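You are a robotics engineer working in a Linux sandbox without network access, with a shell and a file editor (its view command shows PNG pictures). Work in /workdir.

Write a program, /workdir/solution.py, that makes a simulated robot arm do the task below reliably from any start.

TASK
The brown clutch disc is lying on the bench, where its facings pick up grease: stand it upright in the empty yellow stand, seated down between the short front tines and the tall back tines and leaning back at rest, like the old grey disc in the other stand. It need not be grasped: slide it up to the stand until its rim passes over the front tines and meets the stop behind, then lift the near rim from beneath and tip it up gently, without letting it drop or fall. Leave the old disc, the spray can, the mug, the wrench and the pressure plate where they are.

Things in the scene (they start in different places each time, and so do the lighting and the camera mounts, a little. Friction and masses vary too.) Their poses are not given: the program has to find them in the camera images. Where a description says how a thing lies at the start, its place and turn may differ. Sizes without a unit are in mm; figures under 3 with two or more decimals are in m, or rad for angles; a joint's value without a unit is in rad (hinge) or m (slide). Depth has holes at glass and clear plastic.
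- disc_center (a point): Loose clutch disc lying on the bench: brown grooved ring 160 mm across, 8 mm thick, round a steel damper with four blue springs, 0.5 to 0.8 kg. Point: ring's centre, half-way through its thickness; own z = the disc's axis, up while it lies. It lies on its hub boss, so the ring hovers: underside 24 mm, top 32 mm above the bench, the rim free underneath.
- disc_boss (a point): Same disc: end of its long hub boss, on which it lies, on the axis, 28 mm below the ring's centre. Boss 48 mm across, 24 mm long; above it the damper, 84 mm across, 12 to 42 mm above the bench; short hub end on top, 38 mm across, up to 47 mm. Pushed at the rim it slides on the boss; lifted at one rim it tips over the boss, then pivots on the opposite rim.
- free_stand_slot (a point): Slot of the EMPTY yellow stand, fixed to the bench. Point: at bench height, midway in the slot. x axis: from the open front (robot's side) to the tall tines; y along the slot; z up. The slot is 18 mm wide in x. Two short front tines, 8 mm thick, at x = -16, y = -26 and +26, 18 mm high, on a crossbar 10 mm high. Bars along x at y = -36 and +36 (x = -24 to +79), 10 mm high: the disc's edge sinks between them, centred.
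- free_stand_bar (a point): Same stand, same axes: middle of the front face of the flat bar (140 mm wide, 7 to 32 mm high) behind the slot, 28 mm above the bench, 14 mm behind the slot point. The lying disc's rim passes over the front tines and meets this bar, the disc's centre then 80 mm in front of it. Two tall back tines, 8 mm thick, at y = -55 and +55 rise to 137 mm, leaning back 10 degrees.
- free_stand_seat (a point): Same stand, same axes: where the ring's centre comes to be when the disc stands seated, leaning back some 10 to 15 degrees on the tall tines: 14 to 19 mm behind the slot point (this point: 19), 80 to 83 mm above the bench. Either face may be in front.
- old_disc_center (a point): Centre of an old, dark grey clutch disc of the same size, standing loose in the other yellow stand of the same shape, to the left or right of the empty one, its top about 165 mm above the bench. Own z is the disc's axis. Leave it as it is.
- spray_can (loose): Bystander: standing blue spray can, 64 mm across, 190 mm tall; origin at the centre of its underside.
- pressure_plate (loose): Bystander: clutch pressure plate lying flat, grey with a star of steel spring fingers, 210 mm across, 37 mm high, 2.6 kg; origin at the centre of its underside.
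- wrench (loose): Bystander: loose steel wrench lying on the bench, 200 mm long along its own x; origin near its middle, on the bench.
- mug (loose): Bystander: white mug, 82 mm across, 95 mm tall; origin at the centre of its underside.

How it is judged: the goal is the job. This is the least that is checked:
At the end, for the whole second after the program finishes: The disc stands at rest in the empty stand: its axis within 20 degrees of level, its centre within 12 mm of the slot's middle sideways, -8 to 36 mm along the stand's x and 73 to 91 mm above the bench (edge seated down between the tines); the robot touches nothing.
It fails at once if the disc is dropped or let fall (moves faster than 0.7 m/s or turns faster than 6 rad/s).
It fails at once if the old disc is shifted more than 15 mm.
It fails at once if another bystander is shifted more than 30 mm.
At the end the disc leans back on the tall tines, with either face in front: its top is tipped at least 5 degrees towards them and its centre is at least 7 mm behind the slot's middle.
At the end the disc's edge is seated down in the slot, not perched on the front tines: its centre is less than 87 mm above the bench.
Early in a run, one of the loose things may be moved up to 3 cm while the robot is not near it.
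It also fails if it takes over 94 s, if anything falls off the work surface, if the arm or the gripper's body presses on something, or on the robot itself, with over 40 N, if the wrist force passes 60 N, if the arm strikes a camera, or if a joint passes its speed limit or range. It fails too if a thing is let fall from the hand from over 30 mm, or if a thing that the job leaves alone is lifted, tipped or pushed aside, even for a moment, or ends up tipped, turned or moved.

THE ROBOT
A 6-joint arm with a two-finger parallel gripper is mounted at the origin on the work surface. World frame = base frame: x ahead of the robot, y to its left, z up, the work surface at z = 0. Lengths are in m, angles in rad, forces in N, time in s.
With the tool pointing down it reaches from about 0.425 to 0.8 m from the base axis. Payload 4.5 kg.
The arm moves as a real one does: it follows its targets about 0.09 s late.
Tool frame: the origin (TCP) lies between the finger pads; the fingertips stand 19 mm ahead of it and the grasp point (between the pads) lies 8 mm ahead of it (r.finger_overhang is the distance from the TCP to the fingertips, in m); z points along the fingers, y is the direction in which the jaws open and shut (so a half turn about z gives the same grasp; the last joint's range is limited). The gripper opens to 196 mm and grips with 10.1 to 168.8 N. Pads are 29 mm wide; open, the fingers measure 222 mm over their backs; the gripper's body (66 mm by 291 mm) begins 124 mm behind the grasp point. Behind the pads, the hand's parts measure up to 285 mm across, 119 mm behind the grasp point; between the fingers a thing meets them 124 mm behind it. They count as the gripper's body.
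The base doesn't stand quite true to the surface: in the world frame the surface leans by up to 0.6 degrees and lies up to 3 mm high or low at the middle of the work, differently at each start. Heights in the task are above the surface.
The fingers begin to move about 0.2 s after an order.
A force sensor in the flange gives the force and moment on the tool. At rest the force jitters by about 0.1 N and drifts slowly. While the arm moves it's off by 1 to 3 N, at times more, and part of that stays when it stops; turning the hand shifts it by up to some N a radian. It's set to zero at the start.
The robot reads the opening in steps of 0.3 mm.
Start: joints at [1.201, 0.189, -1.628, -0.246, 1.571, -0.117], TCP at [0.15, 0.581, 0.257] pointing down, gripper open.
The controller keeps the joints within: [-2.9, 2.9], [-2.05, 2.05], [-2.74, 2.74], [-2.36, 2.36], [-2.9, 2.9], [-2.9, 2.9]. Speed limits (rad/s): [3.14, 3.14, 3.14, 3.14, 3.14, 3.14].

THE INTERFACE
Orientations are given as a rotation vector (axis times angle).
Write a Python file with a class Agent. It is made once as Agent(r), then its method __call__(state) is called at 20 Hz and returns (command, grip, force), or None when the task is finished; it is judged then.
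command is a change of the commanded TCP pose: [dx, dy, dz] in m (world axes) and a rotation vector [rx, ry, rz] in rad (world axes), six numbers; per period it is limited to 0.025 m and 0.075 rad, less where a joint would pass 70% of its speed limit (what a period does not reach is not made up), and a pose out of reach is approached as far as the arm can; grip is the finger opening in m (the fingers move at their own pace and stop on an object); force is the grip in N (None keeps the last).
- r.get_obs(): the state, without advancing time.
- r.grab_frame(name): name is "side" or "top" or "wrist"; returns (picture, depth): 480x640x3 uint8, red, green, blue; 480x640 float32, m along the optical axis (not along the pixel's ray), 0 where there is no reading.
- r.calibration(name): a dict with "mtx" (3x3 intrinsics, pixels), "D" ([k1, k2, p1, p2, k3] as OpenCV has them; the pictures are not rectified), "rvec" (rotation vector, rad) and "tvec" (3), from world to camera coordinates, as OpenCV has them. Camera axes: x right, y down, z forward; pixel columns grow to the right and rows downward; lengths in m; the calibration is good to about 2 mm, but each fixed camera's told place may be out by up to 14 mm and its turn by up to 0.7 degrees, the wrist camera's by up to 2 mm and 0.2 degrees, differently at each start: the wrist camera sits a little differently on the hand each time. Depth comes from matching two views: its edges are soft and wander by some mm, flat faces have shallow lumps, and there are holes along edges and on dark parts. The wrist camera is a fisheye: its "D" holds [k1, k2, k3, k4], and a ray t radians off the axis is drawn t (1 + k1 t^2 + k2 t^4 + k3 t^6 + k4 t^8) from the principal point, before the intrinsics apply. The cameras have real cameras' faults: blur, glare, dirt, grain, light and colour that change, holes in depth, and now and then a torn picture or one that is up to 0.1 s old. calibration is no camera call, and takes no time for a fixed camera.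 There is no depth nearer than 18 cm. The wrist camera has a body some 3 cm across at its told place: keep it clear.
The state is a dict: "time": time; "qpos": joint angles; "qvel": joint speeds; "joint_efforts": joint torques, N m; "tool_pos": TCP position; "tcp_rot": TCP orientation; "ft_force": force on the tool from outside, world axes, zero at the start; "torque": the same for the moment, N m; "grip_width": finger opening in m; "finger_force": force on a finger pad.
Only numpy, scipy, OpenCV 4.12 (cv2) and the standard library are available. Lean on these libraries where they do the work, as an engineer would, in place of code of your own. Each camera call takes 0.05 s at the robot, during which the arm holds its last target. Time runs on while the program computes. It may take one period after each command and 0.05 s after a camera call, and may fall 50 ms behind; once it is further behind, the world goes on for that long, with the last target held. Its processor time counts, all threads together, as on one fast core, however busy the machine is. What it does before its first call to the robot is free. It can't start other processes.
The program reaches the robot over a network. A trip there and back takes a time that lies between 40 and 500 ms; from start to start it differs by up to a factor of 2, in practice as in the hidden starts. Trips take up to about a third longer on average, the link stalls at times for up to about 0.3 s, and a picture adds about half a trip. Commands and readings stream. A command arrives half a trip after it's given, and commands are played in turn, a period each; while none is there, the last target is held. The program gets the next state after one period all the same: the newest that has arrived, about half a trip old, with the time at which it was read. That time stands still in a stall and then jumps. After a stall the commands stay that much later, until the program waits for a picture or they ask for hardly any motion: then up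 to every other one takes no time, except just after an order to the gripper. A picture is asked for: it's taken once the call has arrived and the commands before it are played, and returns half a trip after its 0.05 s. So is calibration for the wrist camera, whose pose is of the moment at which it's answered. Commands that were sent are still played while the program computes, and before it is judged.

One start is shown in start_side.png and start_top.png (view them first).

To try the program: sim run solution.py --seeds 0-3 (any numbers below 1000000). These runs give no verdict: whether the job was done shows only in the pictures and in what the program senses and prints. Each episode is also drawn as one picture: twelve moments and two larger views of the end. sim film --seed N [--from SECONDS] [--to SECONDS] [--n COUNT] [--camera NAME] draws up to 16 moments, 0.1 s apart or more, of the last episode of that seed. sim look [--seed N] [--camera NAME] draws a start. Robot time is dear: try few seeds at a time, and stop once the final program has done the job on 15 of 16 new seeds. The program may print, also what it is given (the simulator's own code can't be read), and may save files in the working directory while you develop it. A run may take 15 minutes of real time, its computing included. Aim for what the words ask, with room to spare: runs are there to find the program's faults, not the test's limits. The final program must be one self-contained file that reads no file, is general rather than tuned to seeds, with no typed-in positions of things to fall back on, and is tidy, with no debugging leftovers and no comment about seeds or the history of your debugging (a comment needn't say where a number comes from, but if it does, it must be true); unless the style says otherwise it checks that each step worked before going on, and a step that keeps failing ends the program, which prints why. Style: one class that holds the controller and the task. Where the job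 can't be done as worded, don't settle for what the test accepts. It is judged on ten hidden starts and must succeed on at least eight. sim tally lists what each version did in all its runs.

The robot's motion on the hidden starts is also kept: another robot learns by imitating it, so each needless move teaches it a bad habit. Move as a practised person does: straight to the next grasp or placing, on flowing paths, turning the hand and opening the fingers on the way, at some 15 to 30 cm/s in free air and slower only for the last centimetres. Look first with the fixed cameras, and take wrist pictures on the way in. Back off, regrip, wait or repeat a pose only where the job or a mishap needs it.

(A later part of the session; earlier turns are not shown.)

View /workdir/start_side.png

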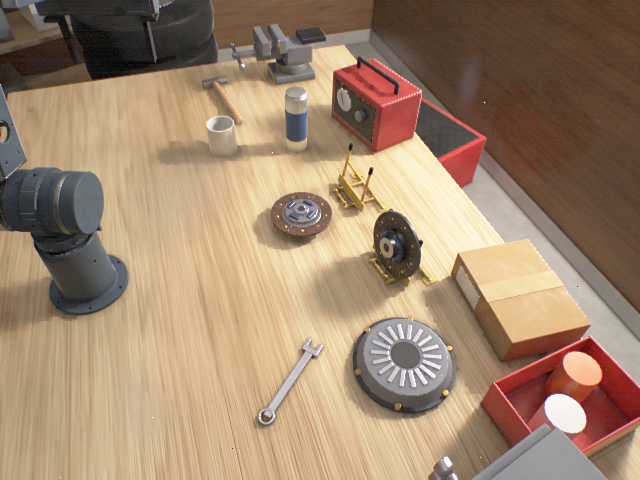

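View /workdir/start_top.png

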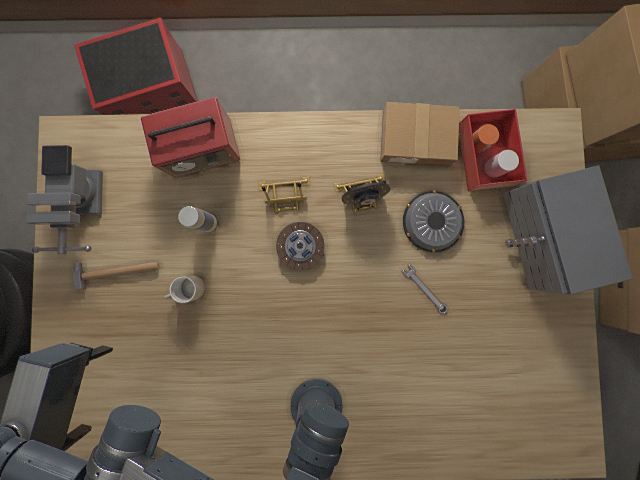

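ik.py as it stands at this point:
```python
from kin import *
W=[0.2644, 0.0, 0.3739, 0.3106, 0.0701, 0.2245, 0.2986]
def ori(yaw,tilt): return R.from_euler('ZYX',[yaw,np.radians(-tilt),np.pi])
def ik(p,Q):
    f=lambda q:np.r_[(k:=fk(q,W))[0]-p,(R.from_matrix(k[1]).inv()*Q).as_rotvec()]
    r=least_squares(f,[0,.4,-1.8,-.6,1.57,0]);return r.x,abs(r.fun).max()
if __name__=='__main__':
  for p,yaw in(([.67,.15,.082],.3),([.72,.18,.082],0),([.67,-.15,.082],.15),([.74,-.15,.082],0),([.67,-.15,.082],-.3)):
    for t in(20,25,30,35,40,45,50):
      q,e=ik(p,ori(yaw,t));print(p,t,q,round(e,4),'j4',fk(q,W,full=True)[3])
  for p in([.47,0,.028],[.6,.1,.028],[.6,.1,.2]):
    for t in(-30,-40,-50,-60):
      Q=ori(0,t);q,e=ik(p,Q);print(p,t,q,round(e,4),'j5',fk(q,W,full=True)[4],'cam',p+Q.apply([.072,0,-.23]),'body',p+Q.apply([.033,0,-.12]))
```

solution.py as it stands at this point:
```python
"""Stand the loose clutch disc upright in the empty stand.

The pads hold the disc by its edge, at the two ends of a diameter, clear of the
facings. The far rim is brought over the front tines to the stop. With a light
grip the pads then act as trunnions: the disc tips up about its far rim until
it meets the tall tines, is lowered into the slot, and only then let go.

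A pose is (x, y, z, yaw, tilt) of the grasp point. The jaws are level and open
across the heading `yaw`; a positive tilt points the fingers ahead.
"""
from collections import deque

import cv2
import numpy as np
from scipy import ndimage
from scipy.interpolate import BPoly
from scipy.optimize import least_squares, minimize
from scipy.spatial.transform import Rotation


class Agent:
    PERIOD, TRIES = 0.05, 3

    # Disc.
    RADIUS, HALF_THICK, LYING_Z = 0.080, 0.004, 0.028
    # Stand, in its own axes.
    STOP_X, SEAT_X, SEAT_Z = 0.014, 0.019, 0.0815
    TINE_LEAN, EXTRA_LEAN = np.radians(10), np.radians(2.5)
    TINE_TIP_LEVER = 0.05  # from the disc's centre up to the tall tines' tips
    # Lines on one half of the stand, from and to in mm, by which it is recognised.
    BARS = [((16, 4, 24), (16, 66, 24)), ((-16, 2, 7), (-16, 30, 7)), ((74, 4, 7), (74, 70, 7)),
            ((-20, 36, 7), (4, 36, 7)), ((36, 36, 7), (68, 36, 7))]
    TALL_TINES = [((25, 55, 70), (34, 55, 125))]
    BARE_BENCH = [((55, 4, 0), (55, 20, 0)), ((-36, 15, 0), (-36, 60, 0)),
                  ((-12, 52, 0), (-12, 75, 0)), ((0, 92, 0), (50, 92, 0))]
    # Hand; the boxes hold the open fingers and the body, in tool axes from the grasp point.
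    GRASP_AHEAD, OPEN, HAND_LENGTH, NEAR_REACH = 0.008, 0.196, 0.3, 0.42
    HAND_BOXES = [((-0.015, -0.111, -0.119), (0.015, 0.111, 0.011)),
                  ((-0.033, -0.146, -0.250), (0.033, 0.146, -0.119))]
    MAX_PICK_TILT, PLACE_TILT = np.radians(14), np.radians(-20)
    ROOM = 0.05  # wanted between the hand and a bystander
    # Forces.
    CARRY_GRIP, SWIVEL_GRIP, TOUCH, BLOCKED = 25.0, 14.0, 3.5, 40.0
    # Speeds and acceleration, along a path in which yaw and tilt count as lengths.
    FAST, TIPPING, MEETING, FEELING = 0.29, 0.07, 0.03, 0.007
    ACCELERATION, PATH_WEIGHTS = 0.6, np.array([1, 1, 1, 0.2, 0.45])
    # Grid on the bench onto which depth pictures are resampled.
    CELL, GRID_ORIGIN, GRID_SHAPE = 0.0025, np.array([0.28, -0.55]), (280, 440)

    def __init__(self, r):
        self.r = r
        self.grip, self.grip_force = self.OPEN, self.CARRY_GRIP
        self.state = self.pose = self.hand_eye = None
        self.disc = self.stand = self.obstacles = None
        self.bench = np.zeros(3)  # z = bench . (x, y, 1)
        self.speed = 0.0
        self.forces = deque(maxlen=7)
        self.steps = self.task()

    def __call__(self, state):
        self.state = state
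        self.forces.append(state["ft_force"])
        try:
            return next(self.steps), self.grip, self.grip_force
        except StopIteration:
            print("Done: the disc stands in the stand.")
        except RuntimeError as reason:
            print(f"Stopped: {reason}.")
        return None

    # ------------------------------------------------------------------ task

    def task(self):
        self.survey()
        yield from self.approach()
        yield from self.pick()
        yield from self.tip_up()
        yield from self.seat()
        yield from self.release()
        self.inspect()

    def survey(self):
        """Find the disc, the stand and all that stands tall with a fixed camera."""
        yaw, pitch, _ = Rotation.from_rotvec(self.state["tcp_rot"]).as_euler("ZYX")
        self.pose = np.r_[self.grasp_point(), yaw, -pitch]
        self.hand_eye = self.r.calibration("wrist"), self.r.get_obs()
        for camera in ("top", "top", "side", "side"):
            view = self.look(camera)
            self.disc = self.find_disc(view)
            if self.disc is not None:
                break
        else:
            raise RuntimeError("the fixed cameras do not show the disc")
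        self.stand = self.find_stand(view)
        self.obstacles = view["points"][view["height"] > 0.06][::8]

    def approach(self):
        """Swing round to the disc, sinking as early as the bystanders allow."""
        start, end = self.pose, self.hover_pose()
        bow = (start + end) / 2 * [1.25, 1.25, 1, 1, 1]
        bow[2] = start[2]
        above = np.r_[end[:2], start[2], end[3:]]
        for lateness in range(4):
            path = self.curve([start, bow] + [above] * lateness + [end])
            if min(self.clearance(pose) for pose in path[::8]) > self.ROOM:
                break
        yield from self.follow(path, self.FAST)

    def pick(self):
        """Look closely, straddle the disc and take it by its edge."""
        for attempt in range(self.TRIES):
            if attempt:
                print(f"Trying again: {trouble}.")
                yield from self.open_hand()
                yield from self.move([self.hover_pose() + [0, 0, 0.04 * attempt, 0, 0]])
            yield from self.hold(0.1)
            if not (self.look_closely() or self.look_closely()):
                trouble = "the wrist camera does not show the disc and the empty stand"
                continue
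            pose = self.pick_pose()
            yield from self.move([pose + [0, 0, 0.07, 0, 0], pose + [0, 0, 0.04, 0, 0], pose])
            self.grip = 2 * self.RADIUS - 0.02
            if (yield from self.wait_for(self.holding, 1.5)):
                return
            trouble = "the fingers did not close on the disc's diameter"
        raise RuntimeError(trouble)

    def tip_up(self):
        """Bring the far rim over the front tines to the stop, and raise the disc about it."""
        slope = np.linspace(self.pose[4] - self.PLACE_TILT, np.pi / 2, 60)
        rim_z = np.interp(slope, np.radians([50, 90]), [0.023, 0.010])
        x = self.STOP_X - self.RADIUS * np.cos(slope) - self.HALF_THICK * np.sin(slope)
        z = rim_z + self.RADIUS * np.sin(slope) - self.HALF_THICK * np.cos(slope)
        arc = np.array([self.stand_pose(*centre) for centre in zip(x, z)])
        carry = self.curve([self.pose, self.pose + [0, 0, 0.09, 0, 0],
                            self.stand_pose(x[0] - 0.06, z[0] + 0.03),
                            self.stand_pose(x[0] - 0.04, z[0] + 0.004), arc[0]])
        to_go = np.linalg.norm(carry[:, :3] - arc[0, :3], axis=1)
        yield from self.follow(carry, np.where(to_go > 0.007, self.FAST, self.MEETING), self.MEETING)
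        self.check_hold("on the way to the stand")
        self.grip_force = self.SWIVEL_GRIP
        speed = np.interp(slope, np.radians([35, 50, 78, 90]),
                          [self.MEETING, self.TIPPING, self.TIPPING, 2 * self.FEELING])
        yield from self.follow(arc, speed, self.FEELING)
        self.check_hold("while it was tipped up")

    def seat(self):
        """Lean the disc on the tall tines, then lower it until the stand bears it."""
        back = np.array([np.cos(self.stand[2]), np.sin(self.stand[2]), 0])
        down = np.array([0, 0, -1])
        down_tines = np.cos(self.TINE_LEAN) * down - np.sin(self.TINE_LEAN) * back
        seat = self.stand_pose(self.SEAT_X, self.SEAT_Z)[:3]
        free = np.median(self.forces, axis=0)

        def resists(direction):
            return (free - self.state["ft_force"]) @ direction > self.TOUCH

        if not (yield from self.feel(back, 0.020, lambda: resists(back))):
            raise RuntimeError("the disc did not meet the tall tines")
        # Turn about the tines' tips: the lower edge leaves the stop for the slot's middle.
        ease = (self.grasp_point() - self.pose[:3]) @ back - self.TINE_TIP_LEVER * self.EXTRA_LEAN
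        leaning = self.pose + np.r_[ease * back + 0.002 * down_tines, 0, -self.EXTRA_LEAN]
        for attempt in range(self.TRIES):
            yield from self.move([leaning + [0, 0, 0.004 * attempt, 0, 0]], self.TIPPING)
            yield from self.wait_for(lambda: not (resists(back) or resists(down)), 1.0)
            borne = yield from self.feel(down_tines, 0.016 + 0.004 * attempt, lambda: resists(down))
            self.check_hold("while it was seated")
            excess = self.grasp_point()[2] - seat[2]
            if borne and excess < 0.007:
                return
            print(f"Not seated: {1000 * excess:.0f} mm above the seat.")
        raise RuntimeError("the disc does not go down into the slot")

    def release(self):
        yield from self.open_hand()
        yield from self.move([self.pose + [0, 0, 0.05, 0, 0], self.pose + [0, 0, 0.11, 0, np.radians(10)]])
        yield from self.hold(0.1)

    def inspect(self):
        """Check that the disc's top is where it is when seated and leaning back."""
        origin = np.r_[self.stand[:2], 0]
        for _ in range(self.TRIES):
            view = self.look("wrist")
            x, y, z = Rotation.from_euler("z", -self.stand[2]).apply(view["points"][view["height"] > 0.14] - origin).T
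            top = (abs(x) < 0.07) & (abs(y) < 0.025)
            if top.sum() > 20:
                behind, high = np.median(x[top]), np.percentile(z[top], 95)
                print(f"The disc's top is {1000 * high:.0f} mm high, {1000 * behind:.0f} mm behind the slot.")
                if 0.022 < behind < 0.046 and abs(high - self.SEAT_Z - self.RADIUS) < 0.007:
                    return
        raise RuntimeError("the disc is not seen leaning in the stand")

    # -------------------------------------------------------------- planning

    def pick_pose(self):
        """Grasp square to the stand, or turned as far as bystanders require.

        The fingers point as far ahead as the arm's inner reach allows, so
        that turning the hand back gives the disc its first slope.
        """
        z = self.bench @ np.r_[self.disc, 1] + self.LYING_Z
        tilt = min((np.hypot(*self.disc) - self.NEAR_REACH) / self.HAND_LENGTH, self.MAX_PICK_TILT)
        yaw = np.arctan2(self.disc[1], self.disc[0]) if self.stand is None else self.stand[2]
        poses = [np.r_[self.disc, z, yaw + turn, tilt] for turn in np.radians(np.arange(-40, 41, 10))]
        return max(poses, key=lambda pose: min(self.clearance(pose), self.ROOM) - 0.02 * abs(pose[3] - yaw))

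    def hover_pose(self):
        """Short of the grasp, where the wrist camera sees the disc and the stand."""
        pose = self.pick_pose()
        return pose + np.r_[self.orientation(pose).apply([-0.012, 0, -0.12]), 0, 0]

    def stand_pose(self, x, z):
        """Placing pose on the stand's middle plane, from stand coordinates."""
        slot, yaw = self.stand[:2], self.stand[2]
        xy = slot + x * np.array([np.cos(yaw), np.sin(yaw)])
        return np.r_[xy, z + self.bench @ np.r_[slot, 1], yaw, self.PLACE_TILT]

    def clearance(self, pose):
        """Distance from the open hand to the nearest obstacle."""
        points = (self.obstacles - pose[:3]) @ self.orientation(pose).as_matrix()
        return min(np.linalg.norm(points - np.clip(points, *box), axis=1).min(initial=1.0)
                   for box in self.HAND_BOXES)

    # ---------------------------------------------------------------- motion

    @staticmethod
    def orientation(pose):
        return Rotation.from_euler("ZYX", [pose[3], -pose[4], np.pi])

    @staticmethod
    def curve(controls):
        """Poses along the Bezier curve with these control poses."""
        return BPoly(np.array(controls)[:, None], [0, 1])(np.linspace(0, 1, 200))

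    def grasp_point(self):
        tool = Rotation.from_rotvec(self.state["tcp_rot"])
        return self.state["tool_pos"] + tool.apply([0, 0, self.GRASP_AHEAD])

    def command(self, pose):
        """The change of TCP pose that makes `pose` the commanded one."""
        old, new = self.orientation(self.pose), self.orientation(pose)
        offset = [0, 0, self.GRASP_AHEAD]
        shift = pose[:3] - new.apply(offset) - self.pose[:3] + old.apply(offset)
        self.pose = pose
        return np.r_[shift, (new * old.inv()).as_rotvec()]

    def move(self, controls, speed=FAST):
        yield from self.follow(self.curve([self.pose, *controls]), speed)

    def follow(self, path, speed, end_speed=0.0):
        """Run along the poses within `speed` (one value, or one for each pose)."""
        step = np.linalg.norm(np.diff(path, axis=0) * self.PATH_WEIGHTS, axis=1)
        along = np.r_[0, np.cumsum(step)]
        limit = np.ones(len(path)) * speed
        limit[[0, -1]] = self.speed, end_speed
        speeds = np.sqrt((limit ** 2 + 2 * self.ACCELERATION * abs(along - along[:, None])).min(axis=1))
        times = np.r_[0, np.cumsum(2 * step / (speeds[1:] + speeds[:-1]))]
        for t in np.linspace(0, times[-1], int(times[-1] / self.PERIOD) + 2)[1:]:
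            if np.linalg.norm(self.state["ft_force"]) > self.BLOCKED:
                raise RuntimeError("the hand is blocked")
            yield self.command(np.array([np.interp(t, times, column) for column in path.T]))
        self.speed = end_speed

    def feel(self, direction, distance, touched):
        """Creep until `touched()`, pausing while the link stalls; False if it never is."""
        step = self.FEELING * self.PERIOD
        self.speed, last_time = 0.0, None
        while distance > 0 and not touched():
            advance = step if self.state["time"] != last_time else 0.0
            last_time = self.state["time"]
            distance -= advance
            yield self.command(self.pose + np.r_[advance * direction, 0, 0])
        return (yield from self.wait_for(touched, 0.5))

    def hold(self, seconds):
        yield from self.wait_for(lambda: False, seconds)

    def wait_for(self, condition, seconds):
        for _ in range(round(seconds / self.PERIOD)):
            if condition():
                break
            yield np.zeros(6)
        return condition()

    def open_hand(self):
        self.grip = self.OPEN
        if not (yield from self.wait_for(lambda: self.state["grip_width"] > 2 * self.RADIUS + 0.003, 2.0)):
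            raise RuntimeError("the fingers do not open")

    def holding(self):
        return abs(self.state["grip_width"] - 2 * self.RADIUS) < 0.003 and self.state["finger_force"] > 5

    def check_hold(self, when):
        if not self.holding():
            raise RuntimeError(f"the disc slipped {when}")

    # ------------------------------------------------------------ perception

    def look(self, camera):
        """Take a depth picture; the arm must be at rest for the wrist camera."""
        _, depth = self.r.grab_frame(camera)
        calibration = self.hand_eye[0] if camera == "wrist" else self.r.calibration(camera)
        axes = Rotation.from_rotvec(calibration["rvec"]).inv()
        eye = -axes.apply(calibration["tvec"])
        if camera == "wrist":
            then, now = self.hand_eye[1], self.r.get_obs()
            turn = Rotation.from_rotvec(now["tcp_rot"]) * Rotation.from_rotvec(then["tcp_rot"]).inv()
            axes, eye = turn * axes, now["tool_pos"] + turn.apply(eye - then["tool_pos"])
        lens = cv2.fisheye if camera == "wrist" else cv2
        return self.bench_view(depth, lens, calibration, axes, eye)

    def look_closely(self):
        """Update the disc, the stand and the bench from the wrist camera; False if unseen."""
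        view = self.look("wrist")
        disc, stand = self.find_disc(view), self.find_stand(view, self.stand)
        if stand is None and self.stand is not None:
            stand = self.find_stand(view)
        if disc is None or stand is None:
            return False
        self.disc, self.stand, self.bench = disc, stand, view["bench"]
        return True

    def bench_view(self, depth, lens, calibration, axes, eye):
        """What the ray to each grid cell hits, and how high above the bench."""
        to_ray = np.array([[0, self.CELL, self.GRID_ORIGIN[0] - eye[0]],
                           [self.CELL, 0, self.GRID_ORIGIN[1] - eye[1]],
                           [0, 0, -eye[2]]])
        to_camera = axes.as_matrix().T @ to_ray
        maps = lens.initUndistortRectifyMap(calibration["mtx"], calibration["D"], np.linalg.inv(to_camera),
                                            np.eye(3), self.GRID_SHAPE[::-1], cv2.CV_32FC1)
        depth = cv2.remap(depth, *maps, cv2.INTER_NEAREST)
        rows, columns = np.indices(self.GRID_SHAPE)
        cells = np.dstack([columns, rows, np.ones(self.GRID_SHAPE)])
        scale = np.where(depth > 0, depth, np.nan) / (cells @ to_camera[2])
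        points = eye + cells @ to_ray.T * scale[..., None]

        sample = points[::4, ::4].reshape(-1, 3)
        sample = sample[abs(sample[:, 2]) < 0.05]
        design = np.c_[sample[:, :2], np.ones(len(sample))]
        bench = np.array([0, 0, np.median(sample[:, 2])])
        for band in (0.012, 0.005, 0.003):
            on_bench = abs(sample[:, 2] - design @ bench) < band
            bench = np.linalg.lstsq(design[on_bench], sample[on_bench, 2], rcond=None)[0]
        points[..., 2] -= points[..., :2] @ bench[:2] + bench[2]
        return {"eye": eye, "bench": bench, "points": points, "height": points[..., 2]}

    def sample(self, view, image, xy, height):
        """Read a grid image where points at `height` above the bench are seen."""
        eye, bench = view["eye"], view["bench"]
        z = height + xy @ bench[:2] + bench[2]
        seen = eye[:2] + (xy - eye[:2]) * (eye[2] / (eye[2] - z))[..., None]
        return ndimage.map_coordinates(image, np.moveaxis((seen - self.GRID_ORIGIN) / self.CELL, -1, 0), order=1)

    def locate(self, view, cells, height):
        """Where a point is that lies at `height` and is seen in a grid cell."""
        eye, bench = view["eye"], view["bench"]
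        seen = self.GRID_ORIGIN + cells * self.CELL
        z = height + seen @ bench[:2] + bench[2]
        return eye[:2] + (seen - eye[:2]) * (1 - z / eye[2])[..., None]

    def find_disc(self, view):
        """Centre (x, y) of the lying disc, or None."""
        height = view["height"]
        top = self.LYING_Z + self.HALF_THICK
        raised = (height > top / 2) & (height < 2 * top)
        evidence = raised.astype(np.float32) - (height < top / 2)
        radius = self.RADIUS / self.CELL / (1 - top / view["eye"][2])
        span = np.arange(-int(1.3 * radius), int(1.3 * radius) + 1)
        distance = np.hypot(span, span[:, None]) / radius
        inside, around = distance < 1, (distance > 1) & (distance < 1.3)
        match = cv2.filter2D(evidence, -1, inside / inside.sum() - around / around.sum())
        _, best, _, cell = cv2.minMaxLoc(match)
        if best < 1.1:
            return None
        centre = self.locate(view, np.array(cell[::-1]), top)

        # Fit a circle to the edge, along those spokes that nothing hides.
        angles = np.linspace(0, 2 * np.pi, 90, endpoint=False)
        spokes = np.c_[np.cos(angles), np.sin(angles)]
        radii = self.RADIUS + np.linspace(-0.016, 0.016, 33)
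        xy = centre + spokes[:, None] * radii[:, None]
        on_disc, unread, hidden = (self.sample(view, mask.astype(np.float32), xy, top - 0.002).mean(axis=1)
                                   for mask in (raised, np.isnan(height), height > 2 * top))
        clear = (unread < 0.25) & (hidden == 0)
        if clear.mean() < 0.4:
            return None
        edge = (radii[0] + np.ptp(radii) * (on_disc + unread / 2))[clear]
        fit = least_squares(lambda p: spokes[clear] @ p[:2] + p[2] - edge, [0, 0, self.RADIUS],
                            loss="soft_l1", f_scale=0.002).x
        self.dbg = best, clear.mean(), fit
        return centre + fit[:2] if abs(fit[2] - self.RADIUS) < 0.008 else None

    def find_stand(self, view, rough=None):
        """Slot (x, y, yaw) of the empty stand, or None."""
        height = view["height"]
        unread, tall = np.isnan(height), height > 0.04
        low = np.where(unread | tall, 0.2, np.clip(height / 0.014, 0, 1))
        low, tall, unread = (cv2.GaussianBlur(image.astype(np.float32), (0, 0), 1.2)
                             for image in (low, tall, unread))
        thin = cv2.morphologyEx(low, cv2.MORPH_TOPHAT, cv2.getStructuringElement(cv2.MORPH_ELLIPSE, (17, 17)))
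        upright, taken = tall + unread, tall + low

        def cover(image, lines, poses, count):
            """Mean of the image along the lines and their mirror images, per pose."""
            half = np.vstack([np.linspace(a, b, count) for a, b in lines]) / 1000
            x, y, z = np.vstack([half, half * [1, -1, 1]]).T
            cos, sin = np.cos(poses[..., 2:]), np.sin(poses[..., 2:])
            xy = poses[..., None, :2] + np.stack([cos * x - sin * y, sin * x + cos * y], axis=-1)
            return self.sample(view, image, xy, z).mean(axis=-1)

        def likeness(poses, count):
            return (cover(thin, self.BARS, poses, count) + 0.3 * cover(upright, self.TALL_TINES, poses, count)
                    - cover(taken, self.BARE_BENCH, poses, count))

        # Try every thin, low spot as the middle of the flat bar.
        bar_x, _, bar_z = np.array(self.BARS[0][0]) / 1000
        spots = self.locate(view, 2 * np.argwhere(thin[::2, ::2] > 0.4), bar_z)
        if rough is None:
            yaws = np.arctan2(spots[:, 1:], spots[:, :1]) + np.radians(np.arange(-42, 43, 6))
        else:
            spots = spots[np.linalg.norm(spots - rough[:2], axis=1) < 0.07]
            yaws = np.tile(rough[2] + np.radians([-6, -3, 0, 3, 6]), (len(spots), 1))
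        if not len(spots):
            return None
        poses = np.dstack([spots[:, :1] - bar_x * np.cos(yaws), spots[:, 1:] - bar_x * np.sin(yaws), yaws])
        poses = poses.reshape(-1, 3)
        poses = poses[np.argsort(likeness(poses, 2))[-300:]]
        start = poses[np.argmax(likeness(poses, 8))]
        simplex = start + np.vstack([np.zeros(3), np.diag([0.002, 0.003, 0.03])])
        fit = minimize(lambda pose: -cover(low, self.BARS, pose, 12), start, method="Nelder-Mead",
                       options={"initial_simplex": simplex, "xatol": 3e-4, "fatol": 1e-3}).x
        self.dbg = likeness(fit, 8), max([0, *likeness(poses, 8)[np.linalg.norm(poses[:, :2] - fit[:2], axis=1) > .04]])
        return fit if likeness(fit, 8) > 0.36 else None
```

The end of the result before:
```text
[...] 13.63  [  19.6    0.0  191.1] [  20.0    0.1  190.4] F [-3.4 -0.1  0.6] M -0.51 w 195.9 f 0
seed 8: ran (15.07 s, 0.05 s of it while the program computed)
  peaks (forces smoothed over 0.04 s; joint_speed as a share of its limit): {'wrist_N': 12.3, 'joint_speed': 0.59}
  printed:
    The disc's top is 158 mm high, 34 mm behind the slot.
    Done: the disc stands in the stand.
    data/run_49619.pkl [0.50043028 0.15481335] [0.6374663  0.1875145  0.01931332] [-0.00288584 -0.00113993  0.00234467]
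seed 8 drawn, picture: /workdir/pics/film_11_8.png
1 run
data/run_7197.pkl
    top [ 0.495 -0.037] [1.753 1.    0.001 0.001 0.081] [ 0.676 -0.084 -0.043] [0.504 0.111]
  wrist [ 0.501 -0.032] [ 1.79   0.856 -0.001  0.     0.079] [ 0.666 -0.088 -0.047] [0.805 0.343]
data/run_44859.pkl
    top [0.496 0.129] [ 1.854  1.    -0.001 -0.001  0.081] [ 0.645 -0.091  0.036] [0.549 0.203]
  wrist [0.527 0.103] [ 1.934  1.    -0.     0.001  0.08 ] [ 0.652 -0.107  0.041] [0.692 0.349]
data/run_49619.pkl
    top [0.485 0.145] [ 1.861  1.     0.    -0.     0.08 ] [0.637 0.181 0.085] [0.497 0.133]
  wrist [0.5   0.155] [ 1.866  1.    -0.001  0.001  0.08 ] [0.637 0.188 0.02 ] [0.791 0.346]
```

```bash
cd /workdir; python3 - <<'E'
s=open('solution.py').read()
i=s.index('        slope = np.linspace');j=s.index('        to_go =')
s=s[:i]+'''        first_tilt = np.clip(self.pose[4] - self.FIRST_SLOPE, self.MIN_TILT, self.PLACE_TILT)
        slope = np.linspace(self.pose[4] - first_tilt, self.LAST_SLOPE, 60)
        tilt = np.linspace(first_tilt, self.PLACE_TILT, len(slope))
        rim_z = np.interp(slope, np.radians([50, 90]), [0.020, 0.010])
        x = self.STOP_X - self.RADIUS * np.cos(slope) - self.HALF_THICK * np.sin(slope)
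        z = rim_z + self.RADIUS * np.sin(slope) - self.HALF_THICK * np.cos(slope)
        arc = np.array([self.stand_pose(*place) for place in zip(x, z, tilt)])
        carry = self.curve([self.pose, self.pose + [0, 0, 0.09, 0, 0],
                            self.stand_pose(x[0] - 0.06, z[0] + 0.035, first_tilt),
                            self.stand_pose(x[0] - 0.035, z[0] + 0.012, first_tilt), arc[0]])
'''+s[j:]
s=s.replace("np.radians([35, 50, 78, 90])","np.radians([35, 50, 80, 93])")
s=s.replace('''    def stand_pose(self, x, z):
        """Placing pose on''','''    def stand_pose(self, x, z, tilt):
        """Pose on''').replace("yaw, self.PLACE_TILT]","yaw, tilt]")
s=s.replace("seat = self.stand_pose(self.SEAT_X, self.SEAT_Z)[:3]","seat_z = self.bench @ np.r_[self.stand[:2], 1] + self.SEAT_Z").replace("- seat[2]","- seat_z").replace("STOP_X, SEAT_X, SEAT_Z = 0.014, 0.019, 0.0815","STOP_X, SEAT_Z = 0.014, 0.0815")
s=s.replace('''    MAX_PICK_TILT, PLACE_TILT = np.radians(14), np.radians(-20)
''','''    MAX_TILT, PLACE_TILT, MIN_TILT = np.radians([14, -20, -28])
''').replace("MAX_PICK_TILT","MAX_TILT").replace('''0.080, 0.004, 0.028
''','''0.080, 0.004, 0.028
    FIRST_SLOPE, LAST_SLOPE = np.radians([34, 93])  # of the disc, as it is tipped up
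''').replace("back, 0.020, lambda","back, 0.016, lambda").replace("0.2, 0.45])","0.2, 0.55])")
s=s.replace("abs(high - self.SEAT_Z - self.RADIUS) < 0.007","abs(high - 2 * self.RADIUS) < 0.006")
open('solution.py','w').write(s)
E
cat > ext.py <<'E'
from ik import *
from solution import Agent
import itertools
def joints(poses):
    q=np.array([np.arctan2(poses[0][1],poses[0][0]),.3,-1.8,-.5,1.57,0]);out=[]
    for p in poses:
        Q=Agent.orientation(p);t=p[:3]-Q.apply([0,0,.008])
        r=least_squares(lambda q:np.r_[(k:=fk(q,W))[0]-t,(R.from_matrix(k[1]).inv()*Q).as_rotvec()],q,method='lm');q=r.x;out.append(q);assert abs(r.fun).max()<1e-5
    return np.array(out)
for disc,stand in (((.42,0),(.69,.2,0)),((.45,-.05),(.63,-.1,.25)),((.49,0),(.63,.1,.2)),((.56,.15),(.69,-.15,.2)),((.54,.1),(.645,.1,0)),((.53,.16),(.63,-.1,-.15))):
    a=Agent(None);a.disc=np.array(disc);a.stand=np.array(stand);a.obstacles=np.zeros((0,3));a.pose=np.array([.15,.581,.249,1.318,0])
    a.state=dict(ft_force=np.zeros(3),grip_width=.16,finger_force=10)
    A=[a.pose for _ in a.approach()];a.pose=a.pick_pose();B=[a.pose for _ in a.tip_up()]
    for P in(A,B):
        q=joints(P);print(disc,len(P),'v',abs(np.diff(q,axis=0)).max().round(3)/.157,'q3',q[:,2].min().round(2),q[:,2].max().round(2),'q4',q[:,3].min().round(2))
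    # ring underside / boss against the front tines
    Q=R.from_euler('z',stand[2]);m=[]
    for p in B[:-25]:
        D=R.from_euler('ZY',[p[3],B[0][4]-p[4]])
        for y in(-.026,.026):
            l=D.inv().apply(Q.apply([-.016,y,.014])+[*stand[:2],0]-p[:3]);r=np.hypot(*l[:2])
            m.append(min(np.hypot(max(r-rr,0),max(abs(l[2])-h,0)) for rr,h in((.08,.004),(.042,.016),(.024,.028)))-.004)
    print('  front tine gap',min(m))
E
python3 ext.py
```

```text
(0.42, 0) 59 v 0.21019108280254778 q3 -2.38 -1.63 q4 -0.6
(0.42, 0) 93 v 0.44585987261146504 q3 -2.57 -0.66 q4 -1.23
  front tine gap 0.0055027628304098256
(0.45, -0.05) 62 v 0.22292993630573252 q3 -2.46 -1.63 q4 -0.8
(0.45, -0.05) 85 v 0.4522292993630573 q3 -2.58 -1.22 q4 -1.45
  front tine gap 0.006446276814398263
(0.49, 0) 60 v 0.21019108280254778 q3 -2.57 -1.63 q4 -1.11
(0.49, 0) 72 v 0.535031847133758 q3 -2.59 -1.15 q4 -1.75
  front tine gap 0.00657552483065227
(0.56, 0.15) 56 v 0.178343949044586 q3 -2.35 -1.63 q4 -1.17
(0.56, 0.15) 80 v 0.36305732484076436 q3 -2.31 -0.82 q4 -1.58
  front tine gap 0.006796217797821162
(0.54, 0.1) 58 v 0.178343949044586 q3 -2.43 -1.63 q4 -1.19
(0.54, 0.1) 71 v 0.5031847133757962 q3 -2.4 -1.08 q4 -1.65
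  front tine gap 0.006868501689981809
(0.53, 0.16) 55 v 0.17197452229299362 q3 -2.38 -1.63 q4 -1.15
(0.53, 0.16) 77 v 0.375796178343949 q3 -2.37 -1.15 q4 -1.59
  front tine gap 0.006477970861912654
```

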